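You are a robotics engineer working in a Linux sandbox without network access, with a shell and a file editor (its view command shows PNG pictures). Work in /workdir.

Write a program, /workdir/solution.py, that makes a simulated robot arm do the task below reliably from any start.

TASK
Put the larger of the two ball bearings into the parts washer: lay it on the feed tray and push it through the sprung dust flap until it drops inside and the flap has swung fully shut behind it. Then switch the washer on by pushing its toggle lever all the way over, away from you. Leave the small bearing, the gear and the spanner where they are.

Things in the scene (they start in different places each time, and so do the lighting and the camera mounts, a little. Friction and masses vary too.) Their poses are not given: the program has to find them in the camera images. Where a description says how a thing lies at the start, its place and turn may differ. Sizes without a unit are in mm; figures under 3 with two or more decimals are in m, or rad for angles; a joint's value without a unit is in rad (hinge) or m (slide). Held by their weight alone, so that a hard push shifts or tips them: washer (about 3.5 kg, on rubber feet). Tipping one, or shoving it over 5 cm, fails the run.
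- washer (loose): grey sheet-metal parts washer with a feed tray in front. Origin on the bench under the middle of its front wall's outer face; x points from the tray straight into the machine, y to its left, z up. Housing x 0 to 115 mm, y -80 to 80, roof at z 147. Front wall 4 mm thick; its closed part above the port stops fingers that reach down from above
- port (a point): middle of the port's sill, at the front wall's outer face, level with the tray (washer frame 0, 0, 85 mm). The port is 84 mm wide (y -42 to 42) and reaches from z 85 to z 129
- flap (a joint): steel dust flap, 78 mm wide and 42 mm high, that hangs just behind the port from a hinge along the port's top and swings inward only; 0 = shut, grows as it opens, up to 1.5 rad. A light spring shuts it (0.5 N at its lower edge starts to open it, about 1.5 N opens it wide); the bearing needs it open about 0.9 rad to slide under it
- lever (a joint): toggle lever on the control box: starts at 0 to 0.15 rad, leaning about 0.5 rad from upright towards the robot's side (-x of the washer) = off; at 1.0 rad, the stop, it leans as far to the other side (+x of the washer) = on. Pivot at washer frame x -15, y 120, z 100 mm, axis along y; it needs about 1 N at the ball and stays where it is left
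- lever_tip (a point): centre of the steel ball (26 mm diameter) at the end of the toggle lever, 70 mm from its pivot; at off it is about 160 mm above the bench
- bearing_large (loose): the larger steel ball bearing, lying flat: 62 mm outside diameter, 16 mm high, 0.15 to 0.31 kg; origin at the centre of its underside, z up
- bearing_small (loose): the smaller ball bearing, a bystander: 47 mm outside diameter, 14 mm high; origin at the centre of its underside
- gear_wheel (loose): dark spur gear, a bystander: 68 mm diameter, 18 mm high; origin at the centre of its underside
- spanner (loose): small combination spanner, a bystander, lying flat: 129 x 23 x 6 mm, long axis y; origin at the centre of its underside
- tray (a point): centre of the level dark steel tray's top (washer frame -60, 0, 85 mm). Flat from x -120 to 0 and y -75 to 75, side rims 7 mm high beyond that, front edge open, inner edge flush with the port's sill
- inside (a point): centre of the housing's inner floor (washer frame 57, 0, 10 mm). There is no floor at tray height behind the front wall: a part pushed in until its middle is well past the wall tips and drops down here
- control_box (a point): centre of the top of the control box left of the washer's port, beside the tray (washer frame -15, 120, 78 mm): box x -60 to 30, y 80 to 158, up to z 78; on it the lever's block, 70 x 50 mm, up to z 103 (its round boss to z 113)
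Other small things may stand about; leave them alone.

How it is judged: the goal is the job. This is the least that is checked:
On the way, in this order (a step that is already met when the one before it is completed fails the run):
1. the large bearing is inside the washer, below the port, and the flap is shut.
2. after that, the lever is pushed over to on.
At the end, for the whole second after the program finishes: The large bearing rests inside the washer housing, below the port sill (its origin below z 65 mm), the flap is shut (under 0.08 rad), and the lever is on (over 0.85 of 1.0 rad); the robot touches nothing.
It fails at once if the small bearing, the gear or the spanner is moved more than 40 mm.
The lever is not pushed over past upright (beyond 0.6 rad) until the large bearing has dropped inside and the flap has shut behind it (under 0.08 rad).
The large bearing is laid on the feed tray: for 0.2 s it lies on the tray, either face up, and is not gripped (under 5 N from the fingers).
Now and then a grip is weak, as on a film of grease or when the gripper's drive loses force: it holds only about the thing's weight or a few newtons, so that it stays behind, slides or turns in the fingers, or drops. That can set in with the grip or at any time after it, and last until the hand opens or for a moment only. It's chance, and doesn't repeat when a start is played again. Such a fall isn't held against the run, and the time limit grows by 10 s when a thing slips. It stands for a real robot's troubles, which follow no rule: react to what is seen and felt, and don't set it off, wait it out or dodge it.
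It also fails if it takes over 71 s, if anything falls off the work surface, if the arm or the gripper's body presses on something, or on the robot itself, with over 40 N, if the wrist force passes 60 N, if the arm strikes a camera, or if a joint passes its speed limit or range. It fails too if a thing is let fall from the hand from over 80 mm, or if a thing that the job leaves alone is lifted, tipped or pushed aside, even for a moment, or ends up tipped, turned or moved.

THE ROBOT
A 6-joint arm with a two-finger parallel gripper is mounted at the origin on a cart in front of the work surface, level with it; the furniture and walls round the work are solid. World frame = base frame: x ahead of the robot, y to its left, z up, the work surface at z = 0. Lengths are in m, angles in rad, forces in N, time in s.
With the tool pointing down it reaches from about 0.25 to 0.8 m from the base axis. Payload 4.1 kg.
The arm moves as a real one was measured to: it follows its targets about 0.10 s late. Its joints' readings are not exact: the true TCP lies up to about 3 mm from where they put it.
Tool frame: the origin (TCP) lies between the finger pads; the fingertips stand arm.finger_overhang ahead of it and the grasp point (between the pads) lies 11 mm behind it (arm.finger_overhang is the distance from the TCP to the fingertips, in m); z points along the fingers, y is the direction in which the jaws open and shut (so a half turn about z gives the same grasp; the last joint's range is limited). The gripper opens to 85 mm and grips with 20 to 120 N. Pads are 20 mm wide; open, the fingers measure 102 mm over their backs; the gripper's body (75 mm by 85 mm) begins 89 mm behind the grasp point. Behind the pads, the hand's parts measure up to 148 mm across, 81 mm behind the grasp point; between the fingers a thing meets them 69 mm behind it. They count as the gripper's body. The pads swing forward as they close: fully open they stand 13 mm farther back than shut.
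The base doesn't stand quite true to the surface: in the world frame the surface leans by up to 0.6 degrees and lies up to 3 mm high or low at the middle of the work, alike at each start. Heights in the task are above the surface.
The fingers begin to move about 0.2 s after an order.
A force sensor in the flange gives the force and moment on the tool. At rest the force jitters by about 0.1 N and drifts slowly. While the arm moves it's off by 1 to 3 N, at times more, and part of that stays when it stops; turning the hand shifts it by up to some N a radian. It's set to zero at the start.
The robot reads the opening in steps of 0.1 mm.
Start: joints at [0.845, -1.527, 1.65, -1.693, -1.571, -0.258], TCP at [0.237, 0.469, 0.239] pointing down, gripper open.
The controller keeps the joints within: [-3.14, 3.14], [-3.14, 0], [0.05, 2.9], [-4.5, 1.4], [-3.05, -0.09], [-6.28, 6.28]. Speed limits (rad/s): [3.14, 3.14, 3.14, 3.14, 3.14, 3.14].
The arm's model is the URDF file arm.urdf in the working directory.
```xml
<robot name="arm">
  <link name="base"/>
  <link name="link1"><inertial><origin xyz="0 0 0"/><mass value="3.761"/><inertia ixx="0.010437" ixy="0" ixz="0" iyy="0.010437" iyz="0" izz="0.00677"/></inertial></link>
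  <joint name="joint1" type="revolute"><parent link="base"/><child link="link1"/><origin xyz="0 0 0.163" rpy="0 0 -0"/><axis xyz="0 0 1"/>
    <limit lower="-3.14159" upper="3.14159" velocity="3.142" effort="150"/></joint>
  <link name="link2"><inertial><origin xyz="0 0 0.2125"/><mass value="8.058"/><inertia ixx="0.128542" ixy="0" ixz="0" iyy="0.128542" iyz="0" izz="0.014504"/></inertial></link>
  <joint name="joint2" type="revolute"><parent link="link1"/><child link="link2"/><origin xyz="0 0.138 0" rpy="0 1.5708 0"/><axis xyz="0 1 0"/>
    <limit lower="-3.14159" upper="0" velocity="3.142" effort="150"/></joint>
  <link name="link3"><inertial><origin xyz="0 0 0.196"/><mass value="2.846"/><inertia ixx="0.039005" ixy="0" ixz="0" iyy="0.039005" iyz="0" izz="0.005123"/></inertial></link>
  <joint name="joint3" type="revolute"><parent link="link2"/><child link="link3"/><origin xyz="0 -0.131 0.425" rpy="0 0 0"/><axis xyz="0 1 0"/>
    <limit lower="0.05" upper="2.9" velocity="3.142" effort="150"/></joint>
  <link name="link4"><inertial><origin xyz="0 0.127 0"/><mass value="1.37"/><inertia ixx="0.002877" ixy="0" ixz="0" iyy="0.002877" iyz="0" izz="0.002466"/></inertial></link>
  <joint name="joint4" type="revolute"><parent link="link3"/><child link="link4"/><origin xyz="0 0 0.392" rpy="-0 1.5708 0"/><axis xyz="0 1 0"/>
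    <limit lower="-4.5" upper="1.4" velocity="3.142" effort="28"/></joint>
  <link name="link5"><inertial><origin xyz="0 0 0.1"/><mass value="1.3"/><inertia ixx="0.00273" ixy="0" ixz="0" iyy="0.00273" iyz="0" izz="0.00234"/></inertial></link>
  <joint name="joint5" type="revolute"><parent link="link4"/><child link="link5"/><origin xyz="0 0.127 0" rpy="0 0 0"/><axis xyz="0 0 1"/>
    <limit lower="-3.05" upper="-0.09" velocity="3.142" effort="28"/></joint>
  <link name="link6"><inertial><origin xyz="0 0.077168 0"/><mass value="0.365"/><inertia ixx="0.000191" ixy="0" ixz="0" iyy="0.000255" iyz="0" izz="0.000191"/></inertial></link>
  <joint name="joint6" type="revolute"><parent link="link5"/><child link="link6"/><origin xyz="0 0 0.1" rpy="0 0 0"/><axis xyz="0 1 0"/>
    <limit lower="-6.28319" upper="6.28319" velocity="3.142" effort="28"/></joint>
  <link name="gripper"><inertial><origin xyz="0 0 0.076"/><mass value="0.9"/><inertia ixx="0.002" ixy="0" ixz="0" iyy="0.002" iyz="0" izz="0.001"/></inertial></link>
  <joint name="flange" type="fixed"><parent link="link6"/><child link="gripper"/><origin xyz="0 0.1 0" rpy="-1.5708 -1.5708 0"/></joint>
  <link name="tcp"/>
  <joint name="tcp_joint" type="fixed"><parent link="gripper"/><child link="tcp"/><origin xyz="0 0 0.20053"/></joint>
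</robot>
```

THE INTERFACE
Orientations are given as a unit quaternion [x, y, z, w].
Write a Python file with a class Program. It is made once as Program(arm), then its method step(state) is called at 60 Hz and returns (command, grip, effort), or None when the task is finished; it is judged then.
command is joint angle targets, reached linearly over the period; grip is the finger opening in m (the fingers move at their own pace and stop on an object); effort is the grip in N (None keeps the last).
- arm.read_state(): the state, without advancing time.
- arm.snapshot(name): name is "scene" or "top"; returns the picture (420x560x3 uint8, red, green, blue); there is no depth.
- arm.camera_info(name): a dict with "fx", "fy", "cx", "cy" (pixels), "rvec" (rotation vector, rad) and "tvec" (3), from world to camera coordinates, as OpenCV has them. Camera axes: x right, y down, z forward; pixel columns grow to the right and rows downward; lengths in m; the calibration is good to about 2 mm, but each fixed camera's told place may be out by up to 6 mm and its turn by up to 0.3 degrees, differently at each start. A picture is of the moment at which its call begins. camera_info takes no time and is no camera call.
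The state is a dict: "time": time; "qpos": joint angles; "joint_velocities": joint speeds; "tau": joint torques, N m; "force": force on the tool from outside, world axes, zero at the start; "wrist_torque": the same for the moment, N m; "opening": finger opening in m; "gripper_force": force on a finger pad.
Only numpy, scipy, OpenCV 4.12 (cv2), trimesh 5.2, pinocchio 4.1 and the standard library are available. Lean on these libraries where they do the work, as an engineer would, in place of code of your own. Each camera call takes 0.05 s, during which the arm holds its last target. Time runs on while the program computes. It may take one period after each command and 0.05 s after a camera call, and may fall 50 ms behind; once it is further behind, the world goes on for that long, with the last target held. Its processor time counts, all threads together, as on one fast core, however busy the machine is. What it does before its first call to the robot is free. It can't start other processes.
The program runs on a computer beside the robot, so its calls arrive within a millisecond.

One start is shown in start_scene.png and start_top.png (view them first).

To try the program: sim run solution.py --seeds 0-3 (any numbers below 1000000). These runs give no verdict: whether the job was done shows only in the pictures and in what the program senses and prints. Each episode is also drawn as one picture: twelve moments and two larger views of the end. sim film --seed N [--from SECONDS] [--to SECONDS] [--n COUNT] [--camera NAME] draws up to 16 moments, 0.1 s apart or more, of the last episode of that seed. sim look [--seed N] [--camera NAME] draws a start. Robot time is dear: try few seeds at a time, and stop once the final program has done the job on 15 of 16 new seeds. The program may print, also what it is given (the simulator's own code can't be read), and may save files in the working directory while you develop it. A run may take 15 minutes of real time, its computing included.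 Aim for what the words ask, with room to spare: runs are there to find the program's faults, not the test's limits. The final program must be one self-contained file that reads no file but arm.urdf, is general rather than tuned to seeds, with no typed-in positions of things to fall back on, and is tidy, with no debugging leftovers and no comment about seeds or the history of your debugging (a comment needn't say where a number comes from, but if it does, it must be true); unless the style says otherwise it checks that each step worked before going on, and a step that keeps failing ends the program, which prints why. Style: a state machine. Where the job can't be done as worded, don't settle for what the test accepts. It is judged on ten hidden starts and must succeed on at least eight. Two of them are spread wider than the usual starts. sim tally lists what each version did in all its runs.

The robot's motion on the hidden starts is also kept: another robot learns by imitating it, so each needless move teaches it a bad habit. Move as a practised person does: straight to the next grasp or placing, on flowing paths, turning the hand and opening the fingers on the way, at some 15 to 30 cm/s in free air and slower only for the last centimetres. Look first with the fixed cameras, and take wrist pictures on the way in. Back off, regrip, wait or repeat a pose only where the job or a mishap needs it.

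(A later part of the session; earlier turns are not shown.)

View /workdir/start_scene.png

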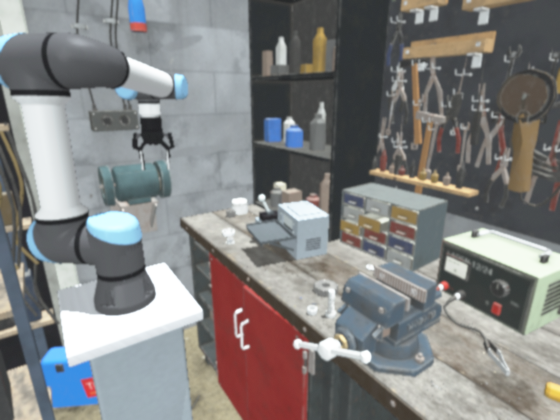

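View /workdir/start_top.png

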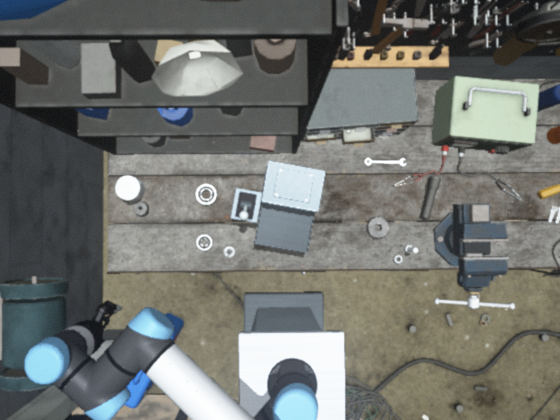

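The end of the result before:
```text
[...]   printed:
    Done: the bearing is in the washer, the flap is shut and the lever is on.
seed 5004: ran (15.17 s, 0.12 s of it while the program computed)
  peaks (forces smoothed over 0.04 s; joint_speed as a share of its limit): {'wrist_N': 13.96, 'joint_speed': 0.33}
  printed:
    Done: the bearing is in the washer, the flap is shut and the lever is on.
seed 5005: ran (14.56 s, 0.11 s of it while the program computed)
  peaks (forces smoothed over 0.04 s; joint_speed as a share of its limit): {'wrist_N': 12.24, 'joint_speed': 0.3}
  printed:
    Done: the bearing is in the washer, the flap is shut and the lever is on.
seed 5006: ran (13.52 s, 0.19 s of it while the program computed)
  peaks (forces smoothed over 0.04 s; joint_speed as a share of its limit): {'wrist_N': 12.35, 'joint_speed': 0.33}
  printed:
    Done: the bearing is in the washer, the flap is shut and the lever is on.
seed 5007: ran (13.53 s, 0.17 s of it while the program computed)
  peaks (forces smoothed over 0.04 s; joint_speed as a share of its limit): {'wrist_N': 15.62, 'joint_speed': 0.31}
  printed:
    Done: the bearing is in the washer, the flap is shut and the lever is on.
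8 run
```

```bash
cd /workdir; sim run solution.py --seeds 5008-5015 2>&1 | tail -80; ls -t pics | head -20
```

```text
seed 5008: ran (13.64 s, 0.16 s of it while the program computed)
  peaks (forces smoothed over 0.04 s; joint_speed as a share of its limit): {'wrist_N': 12.86, 'joint_speed': 0.31}
  printed:
    Done: the bearing is in the washer, the flap is shut and the lever is on.
seed 5009: ran (14.51 s, 0.16 s of it while the program computed)
  peaks (forces smoothed over 0.04 s; joint_speed as a share of its limit): {'wrist_N': 13.59, 'joint_speed': 0.34}
  printed:
    Done: the bearing is in the washer, the flap is shut and the lever is on.
seed 5010: ran (13.56 s, 0.19 s of it while the program computed)
  peaks (forces smoothed over 0.04 s; joint_speed as a share of its limit): {'wrist_N': 14.43, 'joint_speed': 0.33}
  printed:
    Done: the bearing is in the washer, the flap is shut and the lever is on.
seed 5011: ran (13.22 s, 0.14 s of it while the program computed)
  peaks (forces smoothed over 0.04 s; joint_speed as a share of its limit): {'wrist_N': 12.04, 'joint_speed': 0.34}
  printed:
    Done: the bearing is in the washer, the flap is shut and the lever is on.
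seed 5012: ran (14.67 s, 0.15 s of it while the program computed)
  peaks (forces smoothed over 0.04 s; joint_speed as a share of its limit): {'wrist_N': 15.2, 'joint_speed': 0.34}
  printed:
    10.7 s: the lever stands at 0.20 rad.
    Done: the bearing is in the washer, the flap is shut and the lever is on.
seed 5013: ran (13.32 s, 0.12 s of it while the program computed)
  peaks (forces smoothed over 0.04 s; joint_speed as a share of its limit): {'wrist_N': 13.42, 'joint_speed': 0.36}
  printed:
    Done: the bearing is in the washer, the flap is shut and the lever is on.
seed 5014: ran (14.68 s, 0.17 s of it while the program computed)
  peaks (forces smoothed over 0.04 s; joint_speed as a share of its limit): {'wrist_N': 11.03, 'joint_speed': 0.33}
  printed:
    Done: the bearing is in the washer, the flap is shut and the lever is on.
seed 5015: ran (14.12 s, 0.19 s of it while the program computed)
  peaks (forces smoothed over 0.04 s; joint_speed as a share of its limit): {'wrist_N': 11.98, 'joint_speed': 0.3}
  printed:
    Done: the bearing is in the washer, the flap is shut and the lever is on.
seed 5008 drawn, picture: /workdir/pics/film_81_5008.png
seed 5009 drawn, picture: /workdir/pics/film_81_5009.png
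seed 5010 drawn, picture: /workdir/pics/film_81_5010.png
seed 5011 drawn, picture: /workdir/pics/film_81_5011.png
seed 5012 drawn, picture: /workdir/pics/film_81_5012.png
seed 5013 drawn, picture: /workdir/pics/film_81_5013.png
seed 5014 drawn, picture: /workdir/pics/film_81_5014.png
seed 5015 drawn, picture: /workdir/pics/film_81_5015.png
8 run
film_81_5015.png
film_81_5014.png
film_81_5013.png
film_81_5012.png
film_81_5011.png
film_81_5010.png
film_81_5009.png
film_81_5008.png
film_73_5007.png
film_73_5006.png
film_73_5005.png
film_73_5004.png
film_73_5003.png
film_73_5002.png
film_73_5001.png
film_73_5000.png
film_65_2005.png
film_65_2004.png
film_65_2003.png
film_65_2002.png
```

View /workdir/pics/film_81_5012.png

```bash
cd /workdir; cat solution.py | head -c 29000
```

```bash
cd /workdir; cat solution.py | tail -c +29001; cat wrap.txt
```

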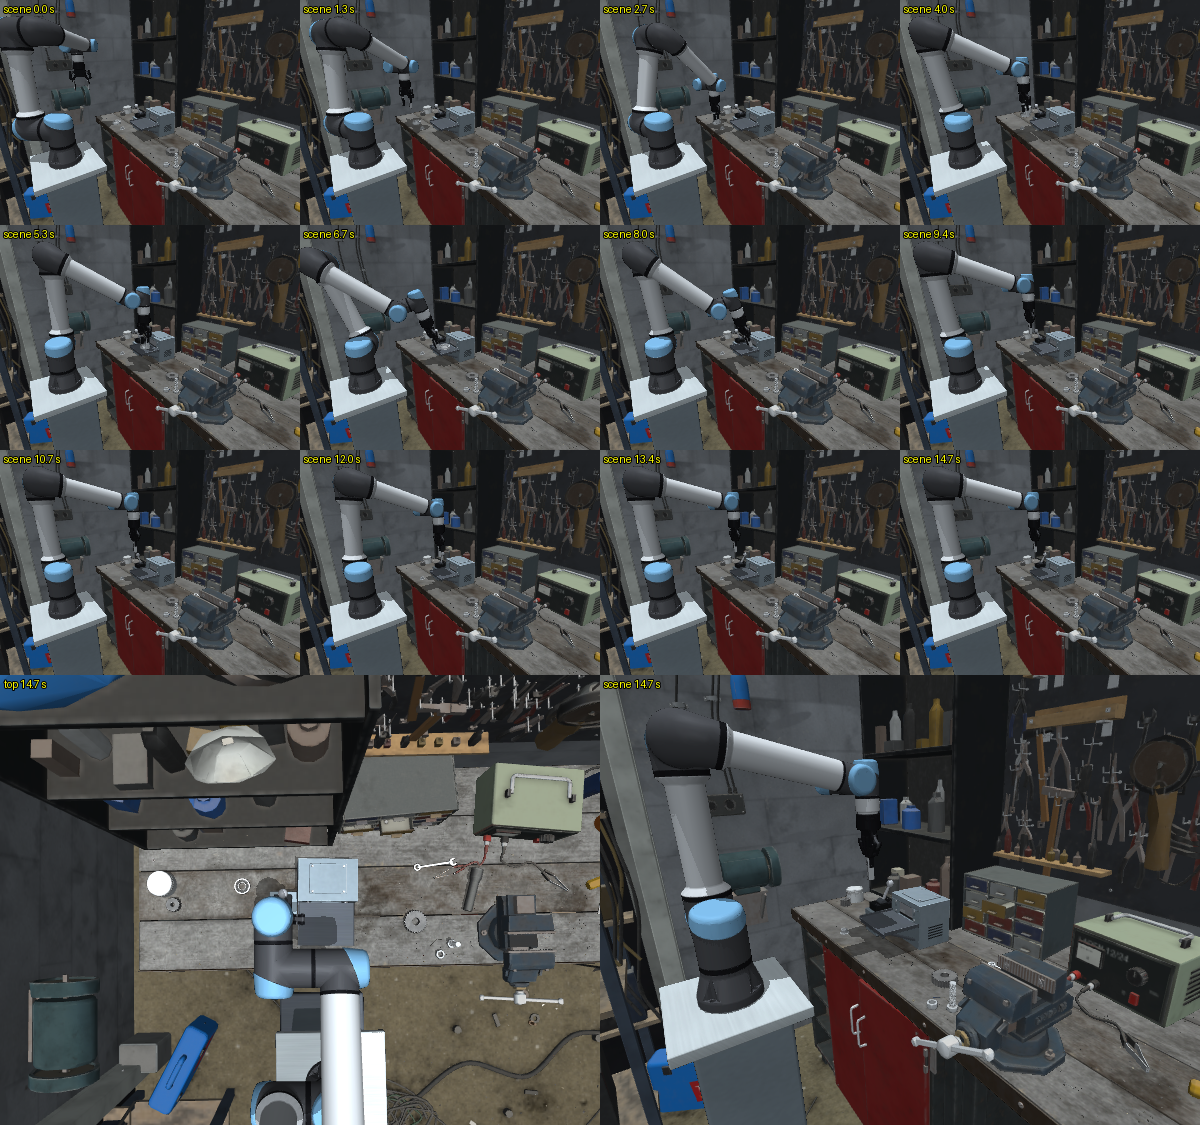

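```text
"""Feed the large ball bearing into the parts washer, then switch the washer on.

A hand pose is [x, y, z, heading, tilt]: the TCP, the compass direction in which the hand
faces, and how far the fingers point that way from straight down. The jaws stay level.
Lengths are in m, angles in rad, forces in N.
"""
import copy
from collections import Counter, deque, namedtuple
from enum import Enum, auto
from itertools import product

import cv2
import numpy as np
import pinocchio as pin
from scipy.ndimage import median_filter, uniform_filter1d
from scipy.optimize import least_squares

DT = 1 / 60
UP = np.array([0.0, 0.0, 1.0])

# ---------------------------------------------------------------- the things, in their own frames

BEARING_RADIUS, BEARING_HEIGHT = 0.031, 0.016
GEAR_RADIUS, GEAR_HEIGHT = 0.034, 0.018
# Brightness rings seen from above, as (outer radius, level).
BEARING_RINGS = ((0.0135, 0.0), (0.0195, 1.0), (0.023, 0.0), (0.0315, 1.0))
GEAR_RINGS = ((0.010, -0.5), (0.031, 0.5), (0.036, -0.5))
PART_HEIGHT, ODDMENT_HEIGHT, VICE_HEIGHT, SHELF_HEIGHT = 0.02, 0.07, 0.18, 1.0  # allowed for what stands about

TRAY_Z, ROOF_Z = 0.085, 0.147
ROOF_SAG = 0.0055  # how much lower the bright roof looks from the scene camera
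LEVER_PIVOT, LEVER_LENGTH, BALL_RADIUS = np.array([-0.015, 0.120, 0.100]), 0.070, 0.013
WASHER_BOXES = np.array([  # low corner, high corner
    [(-0.120, -0.079, 0.078), (0.000, 0.079, 0.085)],  # tray
    [(-0.120, -0.079, 0.078), (0.000, -0.075, 0.092)],  # its rims
    [(-0.120, 0.075, 0.078), (0.000, 0.079, 0.092)],
    [(-0.120, -0.079, 0.070), (-0.116, 0.079, 0.085)],  # its front lip
    [(-0.025, -0.057, 0.029), (0.000, 0.057, 0.080)],  # the struts under it
    [(-0.055, -0.057, 0.044), (0.000, 0.057, 0.080)],
    [(-0.090, -0.057, 0.060), (0.000, 0.057, 0.080)],
    [(0.000, -0.080, 0.000), (0.115, 0.080, 0.149)],  # housing
    [(-0.060, 0.080, 0.000), (0.030, 0.158, 0.078)],  # control box
    [(-0.050, 0.095, 0.078), (0.020, 0.145, 0.113)],  # lever block
    [(-0.062, 0.107, 0.113), (-0.010, 0.133, 0.177)],  # lever, off
])
TRAY_BOX, BODY_BOXES = WASHER_BOXES[:1], WASHER_BOXES[7:]
ROOF_EDGES = [((0, -0.080, ROOF_Z), (0.115, -0.080, ROOF_Z)), ((0.115, -0.080, ROOF_Z), (0.115, 0.080, ROOF_Z)),
              ((0.115, 0.080, ROOF_Z), (0, 0.080, ROOF_Z)), ((0, 0.080, ROOF_Z), (0, -0.080, ROOF_Z))]
LOW_EDGES = [((-0.120, -0.078, TRAY_Z), (-0.120, 0.078, TRAY_Z)), ((-0.120, -0.078, 0.090), (-0.005, -0.078, 0.090)),
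             ((-0.120, 0.078, 0.090), (-0.065, 0.078, 0.090)), ((-0.060, 0.085, 0.078), (-0.060, 0.158, 0.078)),
             ((-0.060, 0.158, 0.078), (0.030, 0.158, 0.078)), ((0.030, 0.095, 0.078), (0.030, 0.158, 0.078))]

# ---------------------------------------------------------------- the robot and its cell

VIEW = (0.24, 0.82, -0.56, 0.64)  # x and y range that is searched
BASE_RADIUS = 0.0745  # the robot's dark foot
CAP_RADIUS, CAP_HEIGHT = 0.0355, 0.047  # rim of the blue cap above the last joint
OPEN, RELEASED, CLAMPED, FORKED, SHUT = 0.085, 0.076, 0.044, 0.026, 0.0  # finger openings
GRIP_FORCE = 35.0
PAD_HALF_WIDTH = 0.010
WRIST_LENGTH = 0.3005  # from the TCP back to where the last two joints' axes cross
PAD_SETBACK = 0.0055  # how much farther back the pads stand on the bearing than when shut
TIP_GAP = 0.003  # kept between the fingertips and the bench or the tray
MARGIN = 0.018  # wanted between the hand and anything it passes

FAST, CARRY, NEAR, PUSH, CREEP = 0.28, 0.23, 0.07, 0.07, 0.012  # m/s
TURN_RATE, JOINT_RATE = 1.3, 1.6  # rad/s
LAY_X = -0.052  # where on the tray the bearing is laid
PUSH_END_X = 0.0  # how far the fingertips follow it
PUSH_TILT = 0.35  # lets the fingertips reach under the wall above the port
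LEVER_READY_X = -0.078  # where the fingers wait in front of the lever's ball
STAND_BACK_X = 0.31  # from the robot's base; there the arm hides nothing from the cameras


def bench_z(x, y):
    """Height of the work surface, which leans a little; measured by touching it."""
    return -0.0015 + 0.0023 * (x - 0.5) + 0.0050 * y


# ---------------------------------------------------------------- geometry

def turn(yaw):
    return pin.rpy.rpyToMatrix(0.0, 0.0, yaw)


def hand_rotation(heading, tilt):
    return pin.rpy.rpyToMatrix(np.pi, -tilt, heading)


def backed_off(pose, distance):
    """The pose drawn back along the fingers."""
    return np.r_[pose[:3] - distance * hand_rotation(*pose[3:])[:, 2], pose[3:]]


def raised(pose, height):
    return pose + [0, 0, height, 0, 0]


def spokes(count):
    """Level unit vectors all the way round."""
    angles = np.linspace(0, 2 * np.pi, count, endpoint=False)
    return np.c_[np.cos(angles), np.sin(angles), np.zeros(count)]


def edge_points(edges, spacing):
    """Points along straight edges, and the edges' directions there."""
    points, tangents = [], []
    for a, b in np.array(edges):
        length = np.linalg.norm(b - a)
        count = max(2, int(length / spacing))
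        points += list(np.linspace(a, b, count + 2)[1:-1])
        tangents += [(b - a) / length] * count
    return np.array(points), np.array(tangents)


def lever_ball(angle):
    return LEVER_PIVOT + LEVER_LENGTH * np.array([np.sin(angle - 0.5), 0, np.cos(angle - 0.5)])


class Washer:
    """The washer's frame in the world."""

    def __init__(self, x, y, yaw):
        self.origin, self.yaw, self.axes = np.array([x, y, bench_z(x, y)]), yaw, turn(yaw)

    def world(self, points):
        return np.asarray(points) @ self.axes.T + self.origin

    def local(self, points):
        return (np.asarray(points) - self.origin) @ self.axes

    def distance(self, points):
        p = self.local(points)[:, None]
        outside = np.maximum(np.maximum(WASHER_BOXES[:, 0] - p, p - WASHER_BOXES[:, 1]), 0)
        return np.sqrt((outside ** 2).sum(axis=2).min(axis=1))


# ---------------------------------------------------------------- seeing

class Camera:
    ERRORS = np.array([0.003] * 3 + [0.0025] * 3)  # usual errors of the told place and turn

    def __init__(self, info):
        self.matrix = np.array([[info["fx"], 0, info["cx"]], [0, info["fy"], info["cy"]], [0, 0, 1]])
        self.rotation = cv2.Rodrigues(np.array(info["rvec"], float))[0]
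        self.centre = -self.rotation.T @ np.array(info["tvec"])

    def project(self, points):
        h = (np.asarray(points) - self.centre) @ (self.matrix @ self.rotation).T
        return h[..., :2] / h[..., 2:]

    def outline(self, points, tangents):
        """Pixels of edge points and the edges' unit normals; outward for an anticlockwise level edge."""
        pixels = self.project(points)
        along = self.project(points + 1e-3 * tangents) - pixels
        return pixels, along[..., ::-1] * [-1, 1] / np.linalg.norm(along, axis=-1, keepdims=True)

    def corrected(self, sightings):
        """The likeliest camera that sees each (point, pixel shift, pixel error) so shifted."""
        def moved(x):
            camera = copy.copy(self)
            camera.centre = self.centre + (x * self.ERRORS)[:3]
            camera.rotation = self.rotation @ pin.exp3((x * self.ERRORS)[3:])
            return camera

        def misfit(x):
            camera = moved(x)
            return np.concatenate([x] + [(camera.project(p) - self.project(p) - shift) / error
                                         for p, shift, error in sightings])

        return moved(least_squares(misfit, np.zeros(6)).x)

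    def plan_view(self, image, z, cell):
        """The image laid flat on the plane at height z; rows run along x, columns along y."""
        x0, x1, y0, y1 = VIEW
        grid = np.array([[0, cell, x0], [cell, 0, y0], [0, 0, z]]) - np.outer(self.centre, UP)
        size = (round((y1 - y0) / cell), round((x1 - x0) / cell))
        return cv2.warpPerspective(image, self.matrix @ self.rotation @ grid, size,
                                   flags=cv2.INTER_CUBIC | cv2.WARP_INVERSE_MAP, borderMode=cv2.BORDER_REPLICATE)


def sample(image, pixels):
    pixels = np.asarray(pixels, np.float32)
    values = cv2.remap(image, pixels.reshape(-1, pixels.shape[-2], 2), None, cv2.INTER_LINEAR,
                       borderMode=cv2.BORDER_REPLICATE)
    return values.reshape(pixels.shape[:-1] + image.shape[2:])


def contrast(grey, pixels, normals):
    """How much brighter the inside of an edge is than its outside, with strong edges damped."""
    return np.sqrt(np.maximum(sample(grey, pixels - 0.8 * normals) - sample(grey, pixels + 0.8 * normals), 0))


def best_shift(grey, pixels, normals):
    """The pixel shift that lays an outline on a bright shape, and the contrast there."""
    steps = np.arange(-8, 8.1, 0.2)
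    shifts = np.stack(np.meshgrid(steps, steps), axis=-1).reshape(-1, 1, 2)
    scores = contrast(grey, pixels + shifts, normals).mean(axis=1)
    return shifts[scores.argmax(), 0], scores.max()


def calibrate_top(image, camera, wrist):
    """Correct the top camera by the robot's own foot and the wrist cap of its upright hand."""
    blue, radial = image[..., 2].copy(), spokes(40)
    sightings = []
    for centre, radius, sign, error in ((np.zeros(3), BASE_RADIUS, -1, 0.2),
                                        (wrist + CAP_HEIGHT * UP, CAP_RADIUS, 1, 0.5)):
        away = (centre - camera.centre) * [1, 1, 0]
        side = radial[sign * radial @ away > -0.1 * np.linalg.norm(away)]  # the half that is not hidden
        pixels, normals = camera.outline(centre + radius * side, np.cross(UP, side))
        shift, score = best_shift(blue, pixels, sign * normals)
        if score > 6:
            sightings.append((centre, shift, error))
    return camera.corrected(sightings)


def calibrate_scene(grey, camera, washer):
    """Correct the scene camera by the washer's bright roof, which looks a pixel too large there."""
    points, tangents = edge_points(ROOF_EDGES, 0.010)
    points = washer.world(points - ROOF_SAG * UP)
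    pixels, normals = camera.outline(points, tangents @ washer.axes.T)
    shift, _ = best_shift(grey, pixels + 0.8 * normals, normals)
    return camera.corrected([(points.mean(axis=0), shift, 0.1)])


def search_washer(image, camera):
    """Rough x, y and yaw at which the washer's edges best run along the picture's edges."""
    cell, pad = 0.005, 38
    smooth = cv2.GaussianBlur(image, (0, 0), 0.8)
    layers = []
    for edges, z in ((ROOF_EDGES, ROOF_Z), (LOW_EDGES, TRAY_Z)):
        view = camera.plan_view(smooth, z, cell)
        slope = cv2.Sobel(view, cv2.CV_32F, 0, 1) + 1j * cv2.Sobel(view, cv2.CV_32F, 1, 0)
        field = (slope ** 2).sum(axis=2) / ((np.abs(slope) ** 2).sum(axis=2) + 60.0 ** 2)  # doubled edge angle
        field = cv2.GaussianBlur(np.dstack([field.real, field.imag]).astype(np.float32), (0, 0), 0.7)
        layers.append((np.pad(field, ((pad, pad), (pad, pad), (0, 0))), *edge_points(edges, 0.015)))
    rows, columns = view.shape[:2]
    found = []
    for yaw in np.arange(-1.0, 1.01, 0.05):
        score = np.zeros((rows, columns), np.float32)
        for field, points, tangents in layers:
            across = field @ np.float32([np.cos(2 * yaw), np.sin(2 * yaw)])
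            for (i, j, _), tangent in zip(np.rint(points @ turn(yaw).T / cell).astype(int) + pad, tangents):
                window = across[i:i + rows, j:j + columns]
                score += window if tangent[1] else -window
        _, best, _, (j, i) = cv2.minMaxLoc(score)
        found.append((best, VIEW[0] + i * cell, VIEW[2] + j * cell, yaw))
    return np.array(max(found)[1:])


def find_washer(image, camera):
    """The washer, fitted to its edges in the top picture, or None."""
    pose = search_washer(image, camera)
    points, tangents = edge_points(ROOF_EDGES + LOW_EDGES, 0.006)
    for reach in (3.0, 1.5):
        washer = Washer(*pose)
        pixels, normals = camera.outline(washer.world(points), tangents @ washer.axes.T)
        steps = np.arange(-reach, reach + 0.01, 0.125)
        lines, half = pixels[:, None] + steps[:, None] * normals[:, None], 0.5 * normals[:, None]
        slope = np.linalg.norm(sample(image, lines + half) - sample(image, lines - half), axis=2)
        offsets = steps[slope.argmax(axis=1)]
        clear = (np.abs(offsets) < reach) & (slope.max(axis=1) > 8)
        if clear.mean() < 0.5:
            return None

        def misfit(p):
            return (((camera.project(Washer(*p).world(points)) - pixels) * normals).sum(axis=1) - offsets)[clear]

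        fit = least_squares(misfit, pose, loss="soft_l1", f_scale=0.3, x_scale=[0.003, 0.003, 0.03])
        pose = fit.x
    return Washer(*pose) if np.sum(np.abs(fit.fun) < 0.8) > 0.45 * len(points) else None


def visible_past(washer, boxes, camera, shape):
    """1 at the pixels that these boxes of the washer leave free, 0 at the others."""
    mask = np.ones(shape, np.float32)
    for box in boxes:
        corners = camera.project(washer.world(list(product(*box.T))))
        cv2.fillConvexPoly(mask, cv2.convexHull(np.rint(corners).astype(np.int32)), 0)
    return cv2.erode(mask, np.ones((3, 3)))


def find_rings(grey, visible, camera, z, rings):
    """Best match (score, x, y) for a pattern of rings at height z, of which at least half must show."""
    cell = 0.002

    def detail(picture):
        return picture - cv2.GaussianBlur(picture, (0, 0), 2.0)

    radii = np.hypot(*np.mgrid[-24:25, -24:25]) * cell
    pattern = np.select([radii < radius for radius, _ in rings], [level for _, level in rings]).astype(np.float32)
    window = (radii < rings[-1][0] + 0.005).astype(np.float32)
    pattern = detail(cv2.GaussianBlur(pattern, (0, 0), 0.8)) * window
    pattern /= np.linalg.norm(pattern)
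    mask = (camera.plan_view(visible, z, cell) > 0.5).astype(np.float32)
    view = detail(camera.plan_view(np.log(grey + 20), z, cell)) * mask
    share = cv2.filter2D(mask, -1, pattern ** 2)
    energy = np.maximum(cv2.filter2D(view ** 2, -1, window), 0) + 0.2
    score = cv2.filter2D(view, -1, pattern) / np.sqrt(energy * np.maximum(share, 0.5))
    score = np.where(share > 0.5, score, 0)[1:-1, 1:-1]
    i, j = np.unravel_index(score.argmax(), score.shape)
    if score[i, j] <= 0:
        return 0.0, VIEW[0], VIEW[2]
    peak = cv2.moments(np.maximum(np.pad(score, 2)[i:i + 5, j:j + 5] - 0.6 * score[i, j], 0))
    i, j = i - 1 + peak["m01"] / peak["m00"], j - 1 + peak["m10"] / peak["m00"]
    return score.max(), VIEW[0] + i * cell, VIEW[2] + j * cell


Feed = namedtuple("Feed", "port tray roof")  # brightness samples from the scene camera


def feed_is_clear(now, empty):
    """Whether the tray is bare and the port shows only its flap: a bearing there is a new, bright patch."""
    flap = np.median(now.port[len(now.port) // 2:])
    bright = max(0.82 * np.percentile(now.roof, 75), 1.15 * flap)
    return all(np.mean((seen > bright) & (seen > 1.25 * before)) < 0.02
               for seen, before in ((now.port, empty.port), (now.tray, empty.tray)))


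class Sight:
    """What one pair of pictures shows, taken with the arm clear of the bench."""

    def __init__(self, top, top_camera, scene, scene_camera, washer):
        self.washer = washer
        self.top_colour, self.top, self.top_camera = top, top.mean(axis=2), top_camera
        self.scene, self.scene_camera = scene.mean(axis=2), scene_camera
        self.bench = visible_past(washer, WASHER_BOXES, top_camera, self.top.shape)

    def bearing(self):
        """The centre of the large bearing's underside, or None."""
        for search in (self.bearing_on_bench, self.bearing_on_tray, self.bearing_under_washer):
            found = search()
            if found is not None:
                return found
        return None

    def rings_at(self, visible, z):
        """The large bearing's underside, if its two bright rings show on a surface at height z, or None."""
        score, x, y = find_rings(self.top, visible, self.top_camera, self.washer.origin[2] + z + BEARING_HEIGHT,
                                 BEARING_RINGS)
        return np.array([x, y, bench_z(x, y) + z]) if score > 0.62 else None

    def bearing_on_tray(self):
        tray = cv2.dilate(1 - visible_past(self.washer, TRAY_BOX, self.top_camera, self.top.shape), np.ones((9, 9)))
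        return self.rings_at(tray * visible_past(self.washer, BODY_BOXES, self.top_camera, self.top.shape), TRAY_Z)

    def bearing_on_bench(self):
        return self.rings_at(self.bench, 0.0)

    def bearing_under_washer(self):
        """Look for the bearing's outline in both pictures, wherever the washer hides much of it from above."""
        centres = self.washer.world(np.mgrid[-0.15:0.16:0.002, -0.16:0.22:0.002, 0:1].reshape(3, -1).T)
        hidden = cv2.dilate(1 - self.bench, np.ones((11, 11)))
        centres = centres[sample(hidden, self.top_camera.project(centres + BEARING_HEIGHT * UP)) > 0.5]
        centres = centres[self.washer.distance(centres) > BEARING_RADIUS - 0.004]
        radial, total, shown = spokes(32), 0.0, 0.0
        for grey, camera in ((self.scene, self.scene_camera), (self.top, self.top_camera)):
            far = radial @ (self.washer.origin - camera.centre) > 0
            rim = BEARING_RADIUS * radial + np.outer(far, BEARING_HEIGHT * UP)
            pixels, normals = camera.outline(centres[:, None] + rim, np.cross(UP, radial))
            visible = sample(visible_past(self.washer, WASHER_BOXES, camera, grey.shape), pixels)
            total += (contrast(grey, pixels + 0.3 * normals, normals) * visible).mean(axis=1)
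            shown += visible.mean(axis=1)
        score = total / np.maximum(shown, 0.8)
        return centres[score.argmax()] if score.max() > 4.8 else None

    def obstacles(self, bearing):
        """What to keep clear of besides the washer: bright parts, gear, dark oddments, blue vice, shelf."""
        cell = Obstacle.CELL
        colour = self.top_camera.plan_view(self.top_colour, 0.01, cell)
        view = colour.mean(axis=2)
        x, y = np.indices(view.shape) * cell + np.reshape(VIEW[::2], (2, 1, 1))
        free = self.top_camera.plan_view(cv2.erode(self.bench, np.ones((5, 5))), 0.01, cell) > 0.5
        free &= np.hypot(x - bearing[0], y - bearing[1]) > BEARING_RADIUS + 0.012
        ground = cv2.medianBlur(np.clip(view, 0, 255).astype(np.uint8), 45)
        parts = free & (view > np.minimum(ground + 60.0, 245))
        score, gear_x, gear_y = find_rings(self.top, self.bench, self.top_camera, GEAR_HEIGHT, GEAR_RINGS)
        if score > 0.3 and np.hypot(gear_x - bearing[0], gear_y - bearing[1]) > 2 * BEARING_RADIUS:
            parts |= np.hypot(x - gear_x, y - gear_y) < GEAR_RADIUS
        # Filtering along the planks passes over their seams.
        spots = free & (cv2.morphologyEx(view, cv2.MORPH_BLACKHAT, np.ones((1, 7))) > 0.33 * ground)
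        blueness = cv2.blur(np.log((colour[..., 2] + 20) / (colour[..., 0] + 20)), (3, 3))
        blue = (free & (blueness > np.median(blueness) + 0.14)).astype(np.uint8)
        vice = cv2.morphologyEx(blue, cv2.MORPH_OPEN, np.ones((5, 5))) > 0
        # The shelf on the left begins at the sharpest lasting drop in brightness behind the things.
        profile = median_filter(np.median(view[:, y[0] > 0.1], axis=1), 7)
        drops = np.where(x[:-2, 0] > max(bearing[0], self.washer.origin[0]), profile[:-2] - profile[2:], 0)
        shelf = x > x[drops.argmax() + 1, 0]
        return [Obstacle(parts, PART_HEIGHT, 1.0), Obstacle(parts | spots, ODDMENT_HEIGHT, 0.3),
                Obstacle(vice, VICE_HEIGHT, 0.5), Obstacle(shelf, SHELF_HEIGHT, 0.6)]

    def feed(self, image):
        """The port (from the sill up), the tray and the roof in this or a later scene picture."""
        grey = image.mean(axis=2)

        def patch(xs, ys, zs):
            return sample(grey, self.scene_camera.project(self.washer.world([p[::-1] for p in product(zs, ys, xs)])))

        across = np.linspace(-0.033, 0.033, 23)
        return Feed(port=patch([0.004], across, np.linspace(0.086, 0.122, 13)),
                    tray=patch(np.linspace(-0.110, -0.010, 21), 1.8 * across, [TRAY_Z + 0.004]),
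                    roof=patch(np.linspace(0.020, 0.100, 9), 1.8 * across, [ROOF_Z - ROOF_SAG]))

    def lever_angle(self, image):
        """The angle at which the lever's bright ball shows best in a later scene picture."""
        angles, radial = np.linspace(0, 1, 41), spokes(20)[:, :2]
        centres = self.washer.world([lever_ball(angle) for angle in angles])
        radius = BALL_RADIUS * self.scene_camera.matrix[0, 0] / np.linalg.norm(centres[0] - self.scene_camera.centre)
        pixels = self.scene_camera.project(centres)[:, None] + (radius + 0.3) * radial
        scores = contrast(image.mean(axis=2), pixels, radial).mean(axis=1)
        return angles[scores.argmax()]


# ---------------------------------------------------------------- planning

class Obstacle:
    """Things marked in a plan view, with the height allowed for them and how sure that is (0 to 1)."""
    CELL = 0.004

    def __init__(self, marks, height, weight):
        self.map = cv2.distanceTransform((~marks).astype(np.uint8), cv2.DIST_L2, 5) * self.CELL
        self.height, self.weight = height, weight

    def risk(self, points):
        points = points[points[:, 2] < self.height + MARGIN]
        cells = np.rint((points[:, :2] - VIEW[::2]) / self.CELL).astype(int)
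        i, j = np.clip(cells, 0, np.array(self.map.shape) - 1).T
        distances = np.hypot(self.map[i, j], np.maximum(points[:, 2] - self.height, 0))
        return self.weight * (MARGIN - distances.min(initial=MARGIN))


def hand_hull():
    """Points on the open hand and the wrist, in the tool frame."""
    fingers = product((-0.011, 0.011), (-0.051, -0.035, 0.035, 0.051), np.arange(0.0, -0.065, -0.012))
    links = [(x, y, -depth) for depth, half in ((0.066, 0.064), (0.082, 0.074), (0.100, 0.074))
             for x in (-0.019, 0.019) for y in np.linspace(-half, half, 7)]
    body = [spoke * [0.040, 0.045, 0] - depth * UP for spoke in spokes(10)
            for depth in (0.10, 0.12, 0.145, 0.18, 0.24, 0.32)]
    return np.array([*fingers, *links, *body])


HAND = hand_hull()
Grasp = namedtuple("Grasp", "pose entry bearing hull")  # entry: the pose from which the way up is free


class Planner:
    """Chooses grasps and routes that keep the hand clear of the washer and the other things."""

    def __init__(self, washer, obstacles):
        self.washer, self.obstacles = washer, obstacles
        low, high = WASHER_BOXES.min(axis=(0, 1)), WASHER_BOXES.max(axis=(0, 1))
        self.middle, self.extent = (low + high) / 2, (high - low) / 2 + MARGIN

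    def risk(self, poses, hull=HAND):
        """By how much the hand comes too near to anything, or the wrist to the robot's own shoulder."""
        poses = np.array(poses)
        rotations = np.array([hand_rotation(*pose[3:]) for pose in poses])
        points = (hull @ rotations.transpose(0, 2, 1) + poses[:, None, :3]).reshape(-1, 3)
        near = points[np.all(np.abs(self.washer.local(points) - self.middle) < self.extent, axis=1)]
        x, y, z = (poses[:, :3] - WRIST_LENGTH * rotations[:, :, 2]).T
        crowding = np.max(np.interp(z, (0.20, 0.36), (0.27, 0.19)) - np.hypot(x, y), initial=0)
        gap = self.washer.distance(near).min(initial=MARGIN)
        return (MARGIN - gap + 10 * max(0.004 - gap, 0) + crowding
                + sum(obstacle.risk(points) for obstacle in self.obstacles))

    def grasp(self, bearing, overhang, heading_now):
        """The clear grasp with the least tilt and turning, or None."""
        options = []
        for tilt, swing in product(np.linspace(0, 1.15, 11), np.radians(np.arange(-105, 106, 15))):
            heading = self.washer.yaw + swing
            effort = 3 * tilt + 5 * tilt ** 3 + abs(swing) + 0.3 * abs(heading - heading_now)
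            options.append((effort, heading, tilt))
        best_cost, best = np.inf, None
        for effort, heading, tilt in sorted(options):
            if effort > best_cost:
                break
            # The pads' middle line crosses the bearing's axis at the top face.
            depth = (BEARING_HEIGHT - TIP_GAP - PAD_HALF_WIDTH * np.sin(tilt)) / np.cos(tilt)
            pose = backed_off(np.r_[bearing + BEARING_HEIGHT * UP, heading, tilt], overhang - PAD_SETBACK - depth)
            risk = self.risk([backed_off(pose, distance) for distance in (0, 0.006, 0.03, 0.06)])
            cost = effort + (risk / 0.005) ** 2
            if cost < best_cost:
                best_cost, best = cost, pose
        certain = Planner(self.washer, [obstacle for obstacle in self.obstacles if obstacle.weight == 1])
        if certain.risk([best, backed_off(best, 0.03)]) > MARGIN:
            return None
        rim = np.concatenate([bearing + BEARING_RADIUS * spokes(16) + z * UP for z in (0, BEARING_HEIGHT)])
        hull = np.vstack([HAND, (rim - best[:3]) @ hand_rotation(*best[3:])])
        # From under the tray the bearing has to come out sideways before it can go up.
        slides = np.arange(0, 0.13, 0.01)
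        entries = [raised(best, 0.025) - np.r_[slide * turn(best[3])[:, 0], 0, 0] for slide in slides]
        risks = np.array([self.risk(np.linspace(entry, raised(entry, 0.07), 7), hull) for entry in entries])
        return Grasp(best, entries[np.argmin((risks / 0.005) ** 2 + 30 * slides)], bearing, hull)

    def carry(self, grasp, start, place):
        """The pose that lays the grasped bearing at this place, and the way from start to just above it."""
        offset = turn(self.washer.yaw - grasp.pose[3]) @ (grasp.pose[:3] - grasp.bearing)
        laid = np.r_[place + offset, self.washer.yaw, grasp.pose[4]]
        return laid, [start, *self.route(raised(start, 0.02), raised(laid, 0.027), grasp.hull)]

    def candidate_routes(self, start, goal):
        """Ways from start to goal: straight, over things, and round the washer's front."""
        def via(share, z, place=None):
            pose = start + share * (goal - start)
            pose[2] = z
            pose[4] = min(pose[4], start[4] + share ** 4 * (goal[4] - start[4]))  # lean late
            if place is not None:
                pose[:2] = self.washer.world([*place, 0])[:2]
            return pose

        yield [start, goal]
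        level = max(start[2], goal[2])
        for z in [level] + [z for z in (0.15, 0.18, 0.21) if z > goal[2]]:
            for shares in ((0.15,), (0.4,), (0.6,), (0.85,), (1,), (0.2, 0.7), (0.3, 0.9), (0, 0.6), (0, 1)):
                yield [start, *(via(share, z) for share in shares), goal]
        for x, ys in product((-0.06, -0.11, -0.125, -0.14, -0.16),
                             ((-0.15,), (-0.12,), (0.05,), (0.08,), (0.11,), (0.15, 0.05), (0.19, 0.05))):
            places = [self.washer.local(start[:3])[:2], *((x, y) for y in ys), self.washer.local(goal[:3])[:2]]
            way = np.cumsum(np.linalg.norm(np.diff(places, axis=0), axis=1))
            vias = [via(done / way[-1], level, place) for done, place in zip(way, places[1:-1])]
            yield [start, *vias, goal]
            if start[2] < level:
                climb = 0.6 * start + 0.4 * vias[0]
                yield [start, raised(climb, level - climb[2]), *vias, goal]

    def route(self, start, goal, hull=HAND):
        """The way from start to goal that is best for its length and its risk."""
        def length(route):
            return np.linalg.norm(np.diff(route, axis=0)[:, :3], axis=1).sum()

        def penalty(poses):
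            return 0.05 * (max(self.risk(poses, hull) - unavoidable, 0) / 0.003) ** 2

        unavoidable = self.risk([start, goal], hull)
        best_cost, best = np.inf, None
        for route in sorted(self.candidate_routes(start, goal), key=length):
            if length(route) > best_cost:
                break
            poses = np.concatenate([np.linspace(a, b, int(length([a, b]) / 0.015) + 2)
                                    for a, b in zip(route, route[1:])])
            if length(route) + penalty(poses[::4]) < best_cost:  # a quick look first
                cost = length(route) + penalty(poses)
                if cost < best_cost:
                    best_cost, best = cost, route
        return best


def trajectory(start, legs):
    """One pose per period along (pose, speed) legs, with the starts, stops and corners smoothed."""
    poses, times = [start], [0.0]
    for pose, speed in legs:
        change = pose - poses[-1]
        times.append(times[-1] + max(np.linalg.norm(change[:3]) / speed, np.linalg.norm(change[3:]) / TURN_RATE, 1e-6))
        poses.append(pose)
    ticks = np.arange(-10 * DT, times[-1] + 12 * DT, DT)
    path = np.column_stack([np.interp(ticks, times, column) for column in np.transpose(poses)])
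    for width in (15, 9):
        path = uniform_filter1d(path, width, axis=0, mode="nearest")
    return path


class Kinematics:
    def __init__(self):
        self.model = pin.buildModelFromUrdf("arm.urdf")
        self.data = self.model.createData()

    def frame(self, q, name="tcp"):
        pin.framesForwardK
```

```text
inematics(self.model, self.data, np.asarray(q))
        return self.data.oMf[self.model.getFrameId(name)].copy()

    def solve(self, pose, q):
        """Joint angles for a pose, from the nearby angles q."""
        rotation = hand_rotation(*pose[3:])
        for _ in range(3):
            tcp = self.frame(q)
            error = np.r_[pose[:3] - tcp.translation, pin.log3(rotation @ tcp.rotation.T)]
            jacobian = pin.computeFrameJacobian(self.model, self.data, q, self.model.getFrameId("tcp"),
                                                pin.LOCAL_WORLD_ALIGNED)
            q = q + np.linalg.solve(jacobian.T @ jacobian + 1e-6 * np.eye(6), jacobian.T @ error)
        return q


# ---------------------------------------------------------------- the job

class State(Enum):
    LOOK = auto()
    REACH = auto()
    GRIP = auto()
    LAY = auto()
    PUSH = auto()
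    CHECK_FLAP = auto()
    SWITCH_ON = auto()
    CHECK_LEVER = auto()
    STAND_BACK = auto()
    DONE = auto()


class GiveUp(Exception):
    """The job cannot go on."""


class Program:
    """A state machine. A state is a generator: it yields once per period and returns the next state."""
    TRIES = 5  # how often a state may be entered

    def __init__(self, arm):
        self.arm = arm
        self.kinematics = Kinematics()
        self.handlers = {
            State.LOOK: self.look, State.REACH: self.reach, State.GRIP: self.grip, State.LAY: self.lay,
            State.PUSH: self.push, State.CHECK_FLAP: self.check_flap, State.SWITCH_ON: self.switch_on,
            State.CHECK_LEVER: self.check_lever, State.STAND_BACK: self.stand_back,
        }
        self.sensed = arm.read_state()
        self.forces = deque([self.sensed["force"]] * 18, maxlen=18)
        self.q = np.array(self.sensed["qpos"])
        tcp = self.kinematics.frame(self.q)
        self.pose = np.r_[tcp.translation, np.arctan2(tcp.rotation[1, 0], tcp.rotation[0, 0]), 0.0]
        self.opening = OPEN
        self.top_camera = self.scene_camera = self.empty_feed = None  # set at the first look
        self.washer = self.sight = self.planner = self.bearing = None
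        self.grasp = self.laid = self.carry = None
        self.tray_z = TRAY_Z
        self.pushed = False
        self.stops_felt = 0
        self.trouble = ""
        self.machine = self.run()

    def step(self, state):
        self.sensed = state
        self.forces.append(state["force"])
        try:
            next(self.machine)
        except StopIteration:
            return None
        except GiveUp as reason:
            print(f"Stopped: {reason}.")
            return None
        self.q = self.kinematics.solve(self.pose, self.q)
        return self.q, self.opening, GRIP_FORCE

    def run(self):
        state, entered = State.LOOK, Counter()
        while state is not State.DONE:
            entered[state] += 1
            if entered[state] > self.TRIES:
                raise GiveUp(f"{state.name} was tried {self.TRIES} times; last, {self.trouble}")
            state = yield from self.handlers[state]()
        print("Done: the bearing is in the washer, the flap is shut and the lever is on.")

    # ---- sensing and moving

    def retry(self, state, trouble):
        self.trouble = trouble
        print(f"{self.sensed['time']:.1f} s: {trouble}.")
        return state

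    def picture(self, name):
        return self.arm.snapshot(name).astype(np.float32)

    def tcp(self):
        return self.kinematics.frame(self.sensed["qpos"]).translation

    def bump(self):
        """The change in force over the last moment, which leaves out the sensor's drifting offset."""
        return self.forces[-1] - np.median(list(self.forces)[:9], axis=0)

    def struck(self):
        """Whether a force has suddenly come on, as against one that has been relieved."""
        force, bump = self.forces[-1], self.bump()
        return np.linalg.norm(bump) > 10.0 and np.linalg.norm(force) > np.linalg.norm(force - bump)

    def holding(self):
        """Whether the opening fits the bearing; under load it reads a few mm less."""
        return -0.010 < self.sensed["opening"] - 2 * BEARING_RADIUS < 0.004

    def settle(self):
        """Let a contact's jolt die down, and feel later bumps against the force that is left."""
        yield from self.wait(0.1)
        self.forces.extend([self.sensed["force"]] * self.forces.maxlen)

    def wait(self, seconds, until=lambda: False):
        """Stand still; returns whether the condition came true."""
        for _ in range(round(seconds / DT)):
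            if until():
                return True
            yield
        return False

    def move(self, legs, until=lambda: False):
        """Follow the legs; returns True if the condition or a knock cut the move short."""
        path, progress = trajectory(self.pose, legs), 0.0

        def at(index):
            return np.array([np.interp(index, range(len(path)), column) for column in path.T])

        while progress < len(path) - 1:
            if self.struck() or until():
                lead = self.pose[:3] - self.tcp()
                distance = max(np.linalg.norm(lead), 1e-6)
                if self.struck() or distance < 0.01:  # do not press on; a fast free move just coasts to rest
                    self.pose = np.r_[self.tcp() - 0.0003 * lead / distance, self.pose[3:]]
                yield from self.settle()
                return True
            rate = np.abs(self.kinematics.solve(at(progress + 1), self.q) - self.q).max() / DT
            progress += JOINT_RATE / max(rate, JOINT_RATE)
            self.pose = at(progress)
            yield
        return False

    def release(self):
        self.opening = RELEASED
        if not (yield from self.wait(1.5, lambda: self.sensed["opening"] > 2 * BEARING_RADIUS + 0.004)):
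            raise GiveUp("the fingers do not open")

    def pushing_pose(self, x, y, z, tilt):
        """The pose with the shut fingertips' front corner at x and their lowest corner at z, in the washer's frame."""
        tip = self.washer.world([x - PAD_HALF_WIDTH * np.cos(tilt), y, z + PAD_HALF_WIDTH * np.sin(tilt)])
        return backed_off(np.r_[tip, self.washer.yaw, tilt], self.arm.finger_overhang)

    def lever_pose(self, x):
        """The pose with the fingers' front at x, in line with the lever and reaching a little below its ball."""
        return self.pushing_pose(x, LEVER_PIVOT[1], lever_ball(1.0)[2] - 0.008 + self.tray_z - TRAY_Z, 0.0)

    def survey(self):
        """Take both pictures and find the washer; the first ones also correct the cameras."""
        top, scene = self.picture("top"), self.picture("scene")
        if self.top_camera is None:
            wrist = self.kinematics.frame(self.sensed["qpos"], "link6").translation
            self.top_camera = calibrate_top(top, Camera(self.arm.camera_info("top")), wrist)
        washer = find_washer(top, self.top_camera) or self.washer
        if washer is None:
            return None
        if self.scene_camera is None:
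            self.scene_camera = calibrate_scene(scene.mean(axis=2), Camera(self.arm.camera_info("scene")), washer)
        self.washer, self.sight = washer, Sight(top, self.top_camera, scene, self.scene_camera, washer)
        if self.empty_feed is None:
            self.empty_feed = self.sight.feed(scene)
        return self.sight

    def bearing_is_gone(self):
        return feed_is_clear(self.sight.feed(self.picture("scene")), self.empty_feed)

    def plan_carry(self, start):
        self.laid, self.carry = self.planner.carry(self.grasp, start, self.washer.world([LAY_X, 0, TRAY_Z]))

    # ---- states

    def look(self):
        """Find the washer and the bearing, and decide how to go on."""
        for _ in range(4):
            sight = self.survey()
            if sight is not None:
                self.bearing = sight.bearing_on_tray() if self.pushed else sight.bearing()
                if self.bearing is not None or self.pushed:
                    break
            yield from self.wait(0.5)
        else:
            raise GiveUp(f"the {'washer' if self.washer is None else 'large bearing'} is nowhere to be seen")
        if self.bearing is None:
            if self.bearing_is_gone():
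                return State.SWITCH_ON
            self.bearing = self.washer.world([-0.025, 0, TRAY_Z])  # stuck in the port, under the roof
        self.planner = Planner(self.washer, sight.obstacles(self.bearing))
        x, y, z = self.washer.local(self.bearing)
        if z > TRAY_Z / 2 and x > -0.09 and abs(y) < 0.02:
            return State.PUSH
        self.pushed = False
        self.grasp = self.planner.grasp(self.bearing, self.arm.finger_overhang, self.pose[3])
        if self.grasp is None:
            raise GiveUp("the hand has no room to grasp the bearing")
        return State.REACH

    def reach(self):
        """Bring the open fingers down round the bearing."""
        self.opening = OPEN
        pose, entry = self.grasp.pose, self.grasp.entry
        legs = [(via, FAST) for via in self.planner.route(self.pose, raised(entry, 0.035))]
        near = pose + (entry - pose) * 0.018 / np.linalg.norm(entry - pose)
        if (yield from self.move(legs + [(entry, 0.18), (near, 0.15), (pose, NEAR)])):
            return self.retry(State.STAND_BACK, "the hand met something on its way to the bearing")
        return State.GRIP

    def grip(self):
        """Close the fingers and check that they hold something of the bearing's size, and firmly."""
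        self.opening = CLAMPED
        yield
        self.plan_carry(self.grasp.entry)
        yield from self.wait(0.7, lambda: self.sensed["opening"] < 2 * BEARING_RADIUS - 0.001)
        yield from self.settle()
        if not self.holding():
            return self.retry(State.STAND_BACK, "the fingers missed the bearing")
        if self.sensed["gripper_force"] < 0.4 * GRIP_FORCE:
            yield from self.release()
            return self.retry(State.GRIP, "the grip feels weak")
        return State.LAY

    def lay(self):
        """Carry the bearing to the tray, lower it until it is felt to touch, and let go."""
        laid = self.laid
        legs = [(self.carry[0], 0.15)] + [(via, CARRY) for via in self.carry[1:]]
        legs += [(raised(laid, 0.012), 0.10), (raised(laid, 0.003), 0.04), (raised(laid, -0.008), CREEP)]

        def over_tray():
            return np.linalg.norm(self.tcp() - laid[:3]) < 0.02

        touched = yield from self.move(legs, lambda: not self.holding() or (over_tray() and self.bump()[2] > 4.0))
        if not self.holding():
            return self.retry(State.STAND_BACK, "the bearing slipped out of the fingers")
        if not (touched and over_tray()):
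            self.plan_carry(raised(self.pose, 0.01))
            return self.retry(State.LAY, "the bearing did not come down on the tray")
        self.tray_z = TRAY_Z + np.clip(self.tcp()[2] - laid[2], -0.004, 0.0)
        self.bearing = self.washer.world([LAY_X, 0, self.tray_z])
        yield from self.release()
        return State.PUSH

    def push(self):
        """Get behind the bearing and push it in between two fingertips, which keep it in line."""
        x, y, _ = self.washer.local(self.bearing)
        z = self.tray_z + TIP_GAP
        behind = self.pushing_pose(min(x, 0) - BEARING_RADIUS - 0.010, y, z, PUSH_TILT)
        if np.linalg.norm(self.tcp() - self.bearing) < BEARING_RADIUS:
            legs = [(behind, 0.13)]
        else:
            legs = [(via, FAST) for via in self.planner.route(self.pose, raised(behind, 0.03))] + [(behind, NEAR)]

        def fork_when_clear():
            if np.linalg.norm((self.pose[:3] - self.bearing)[:2]) > 0.015:
                self.opening = FORKED
            return False

        if (yield from self.move(legs, fork_when_clear)):
            return self.retry(State.STAND_BACK, "the hand met something on its way behind the bearing")
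        yield from self.wait(0.6, lambda: self.sensed["opening"] < FORKED + 0.012)
        self.pushed = True
        yield from self.move([(self.pushing_pose(PUSH_END_X, 0, z, PUSH_TILT), PUSH)])
        return State.CHECK_FLAP

    def check_flap(self):
        """Go to the lever, and from there see that the bearing is gone and no longer holds the flap open."""
        self.opening = SHUT
        x = min(self.washer.local(self.pose[:3])[0], -0.01) - 0.02
        legs = [(self.pushing_pose(x, 0, self.tray_z + 0.008, PUSH_TILT), 0.15),
                (self.pushing_pose(-0.085, 0.075, 0.140, 0.1), 0.22), (self.lever_pose(LEVER_READY_X), 0.20)]
        if (yield from self.move(legs)):
            return self.retry(State.STAND_BACK, "the hand met something on its way to the lever")
        for _ in range(3):
            if self.bearing_is_gone():
                return State.SWITCH_ON
            yield from self.wait(0.3)
        return self.retry(State.STAND_BACK, "the bearing has not dropped in")

    def switch_on(self):
        """Push the lever over until its stop is felt."""
        self.opening = SHUT
        ready, stop = self.lever_pose(LEVER_READY_X), lever_ball(1.0)[0] - BALL_RADIUS
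        legs = [(via, CARRY) for via in self.planner.route(self.pose, ready)]
        legs += [(self.lever_pose(stop - 0.002), 0.09), (self.lever_pose(stop + 0.009), CREEP)]

        def at_end():
            return self.washer.local(self.tcp())[0] + PAD_HALF_WIDTH > stop - 0.005

        def at_stop():
            return at_end() and self.bump() @ self.washer.axes[:, 0] < -3.0

        if (yield from self.move(legs, at_stop)) and at_end():
            self.stops_felt += 1
        return State.CHECK_LEVER

    def check_lever(self):
        """Draw back from the lever and see that it stays on."""
        yield from self.move([(raised(self.lever_pose(-0.04), 0.035), 0.15)])
        angle = self.sight.lever_angle(self.picture("scene"))
        if angle > 0.87 or self.stops_felt > 1:  # the stop, felt twice, outweighs an unclear picture
            return State.DONE
        return self.retry(State.SWITCH_ON, f"the lever stands at {angle:.2f} rad")

    def stand_back(self):
        """After a mishap, take the hand out of the top camera's view of the bench."""
        self.opening = OPEN
        clear = backed_off(self.pose, 0.04 + 0.07 * self.pose[4])  # a leaning hand may be under the tray
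        aside = np.r_[STAND_BACK_X, self.pose[1], 0.20, self.washer.yaw, 0.0]
        legs = [(clear, 0.15)] + [(via, FAST) for via in self.planner.route(clear, aside)]
        if (yield from self.move(legs)):
            raise GiveUp("the hand is blocked")
        return State.LOOK

import pickle as _pk, os as _os, time as _tm
_P=Program
class _Arm:
    def __init__(s,a,p): s.a=a;s.p=p;s.finger_overhang=a.finger_overhang
    def read_state(s): return s.a.read_state()
    def camera_info(s,n): return s.a.camera_info(n)
    def snapshot(s,n):
        i=s.a.snapshot(n);s.p.pics.append((s.p.sensed['time'],s.p.name,n,i,s.a.camera_info(n),s.p.sensed['qpos']));return i
class Program(_P):
    def __init__(s,arm):
        s.pics=[];s.log=[];s.name='';s.seq=[];s.slow=[]
        super().__init__(_Arm(arm,s))
        for k,h in list(s.handlers.items()): s.handlers[k]=s.wrap(k,h)
    def wrap(s,k,h):
        def g():
            s.name=k.name;s.seq.append(f"{k.name}@{s.sensed['time']:.1f}")
            r=yield from h()
            if k.name=='LOOK': print('washer',s.washer.origin.round(3),round(s.washer.yaw,2),'bearing',s.washer.local(s.bearing).round(3),'grasp',s.grasp and (s.grasp.pose[3:]-[s.washer.yaw,0]).round(2))
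            if k.name=='LAY': print('tray_z',round(s.tray_z*1e3,1))
            if k.name=='SWITCH_ON': print('lever stop at',round((s.washer.local(s.tcp())[0]+.023-lever_ball(1)[0])*1e3,1))
            if k.name=='CHECK_LEVER': print('lever seen',s.sight.lever_angle(s.pics[-1][3].astype(np.float32)))
            return r
        return g
    def step(s,st):
        t=_tm.process_time();r=super().step(st);t=_tm.process_time()-t
        if t>.05:s.slow.append((s.name,round(t,2)))
        s.log.append((s.name,np.r_[st['time'],s.pose,s.tcp(),st['force'],st['opening'],st['gripper_force'],s.opening,st['qpos']]))
        if r is None:
            f=f'data/run_{int(_tm.time())%100000}_{_os.getpid()}.pkl';print(' '.join(s.seq),s.slow,f)
            _pk.dump((s.log,s.pics,s.washer and np.r_[s.washer.origin[:2],s.washer.yaw]),open(f,'wb'))
        return r
```

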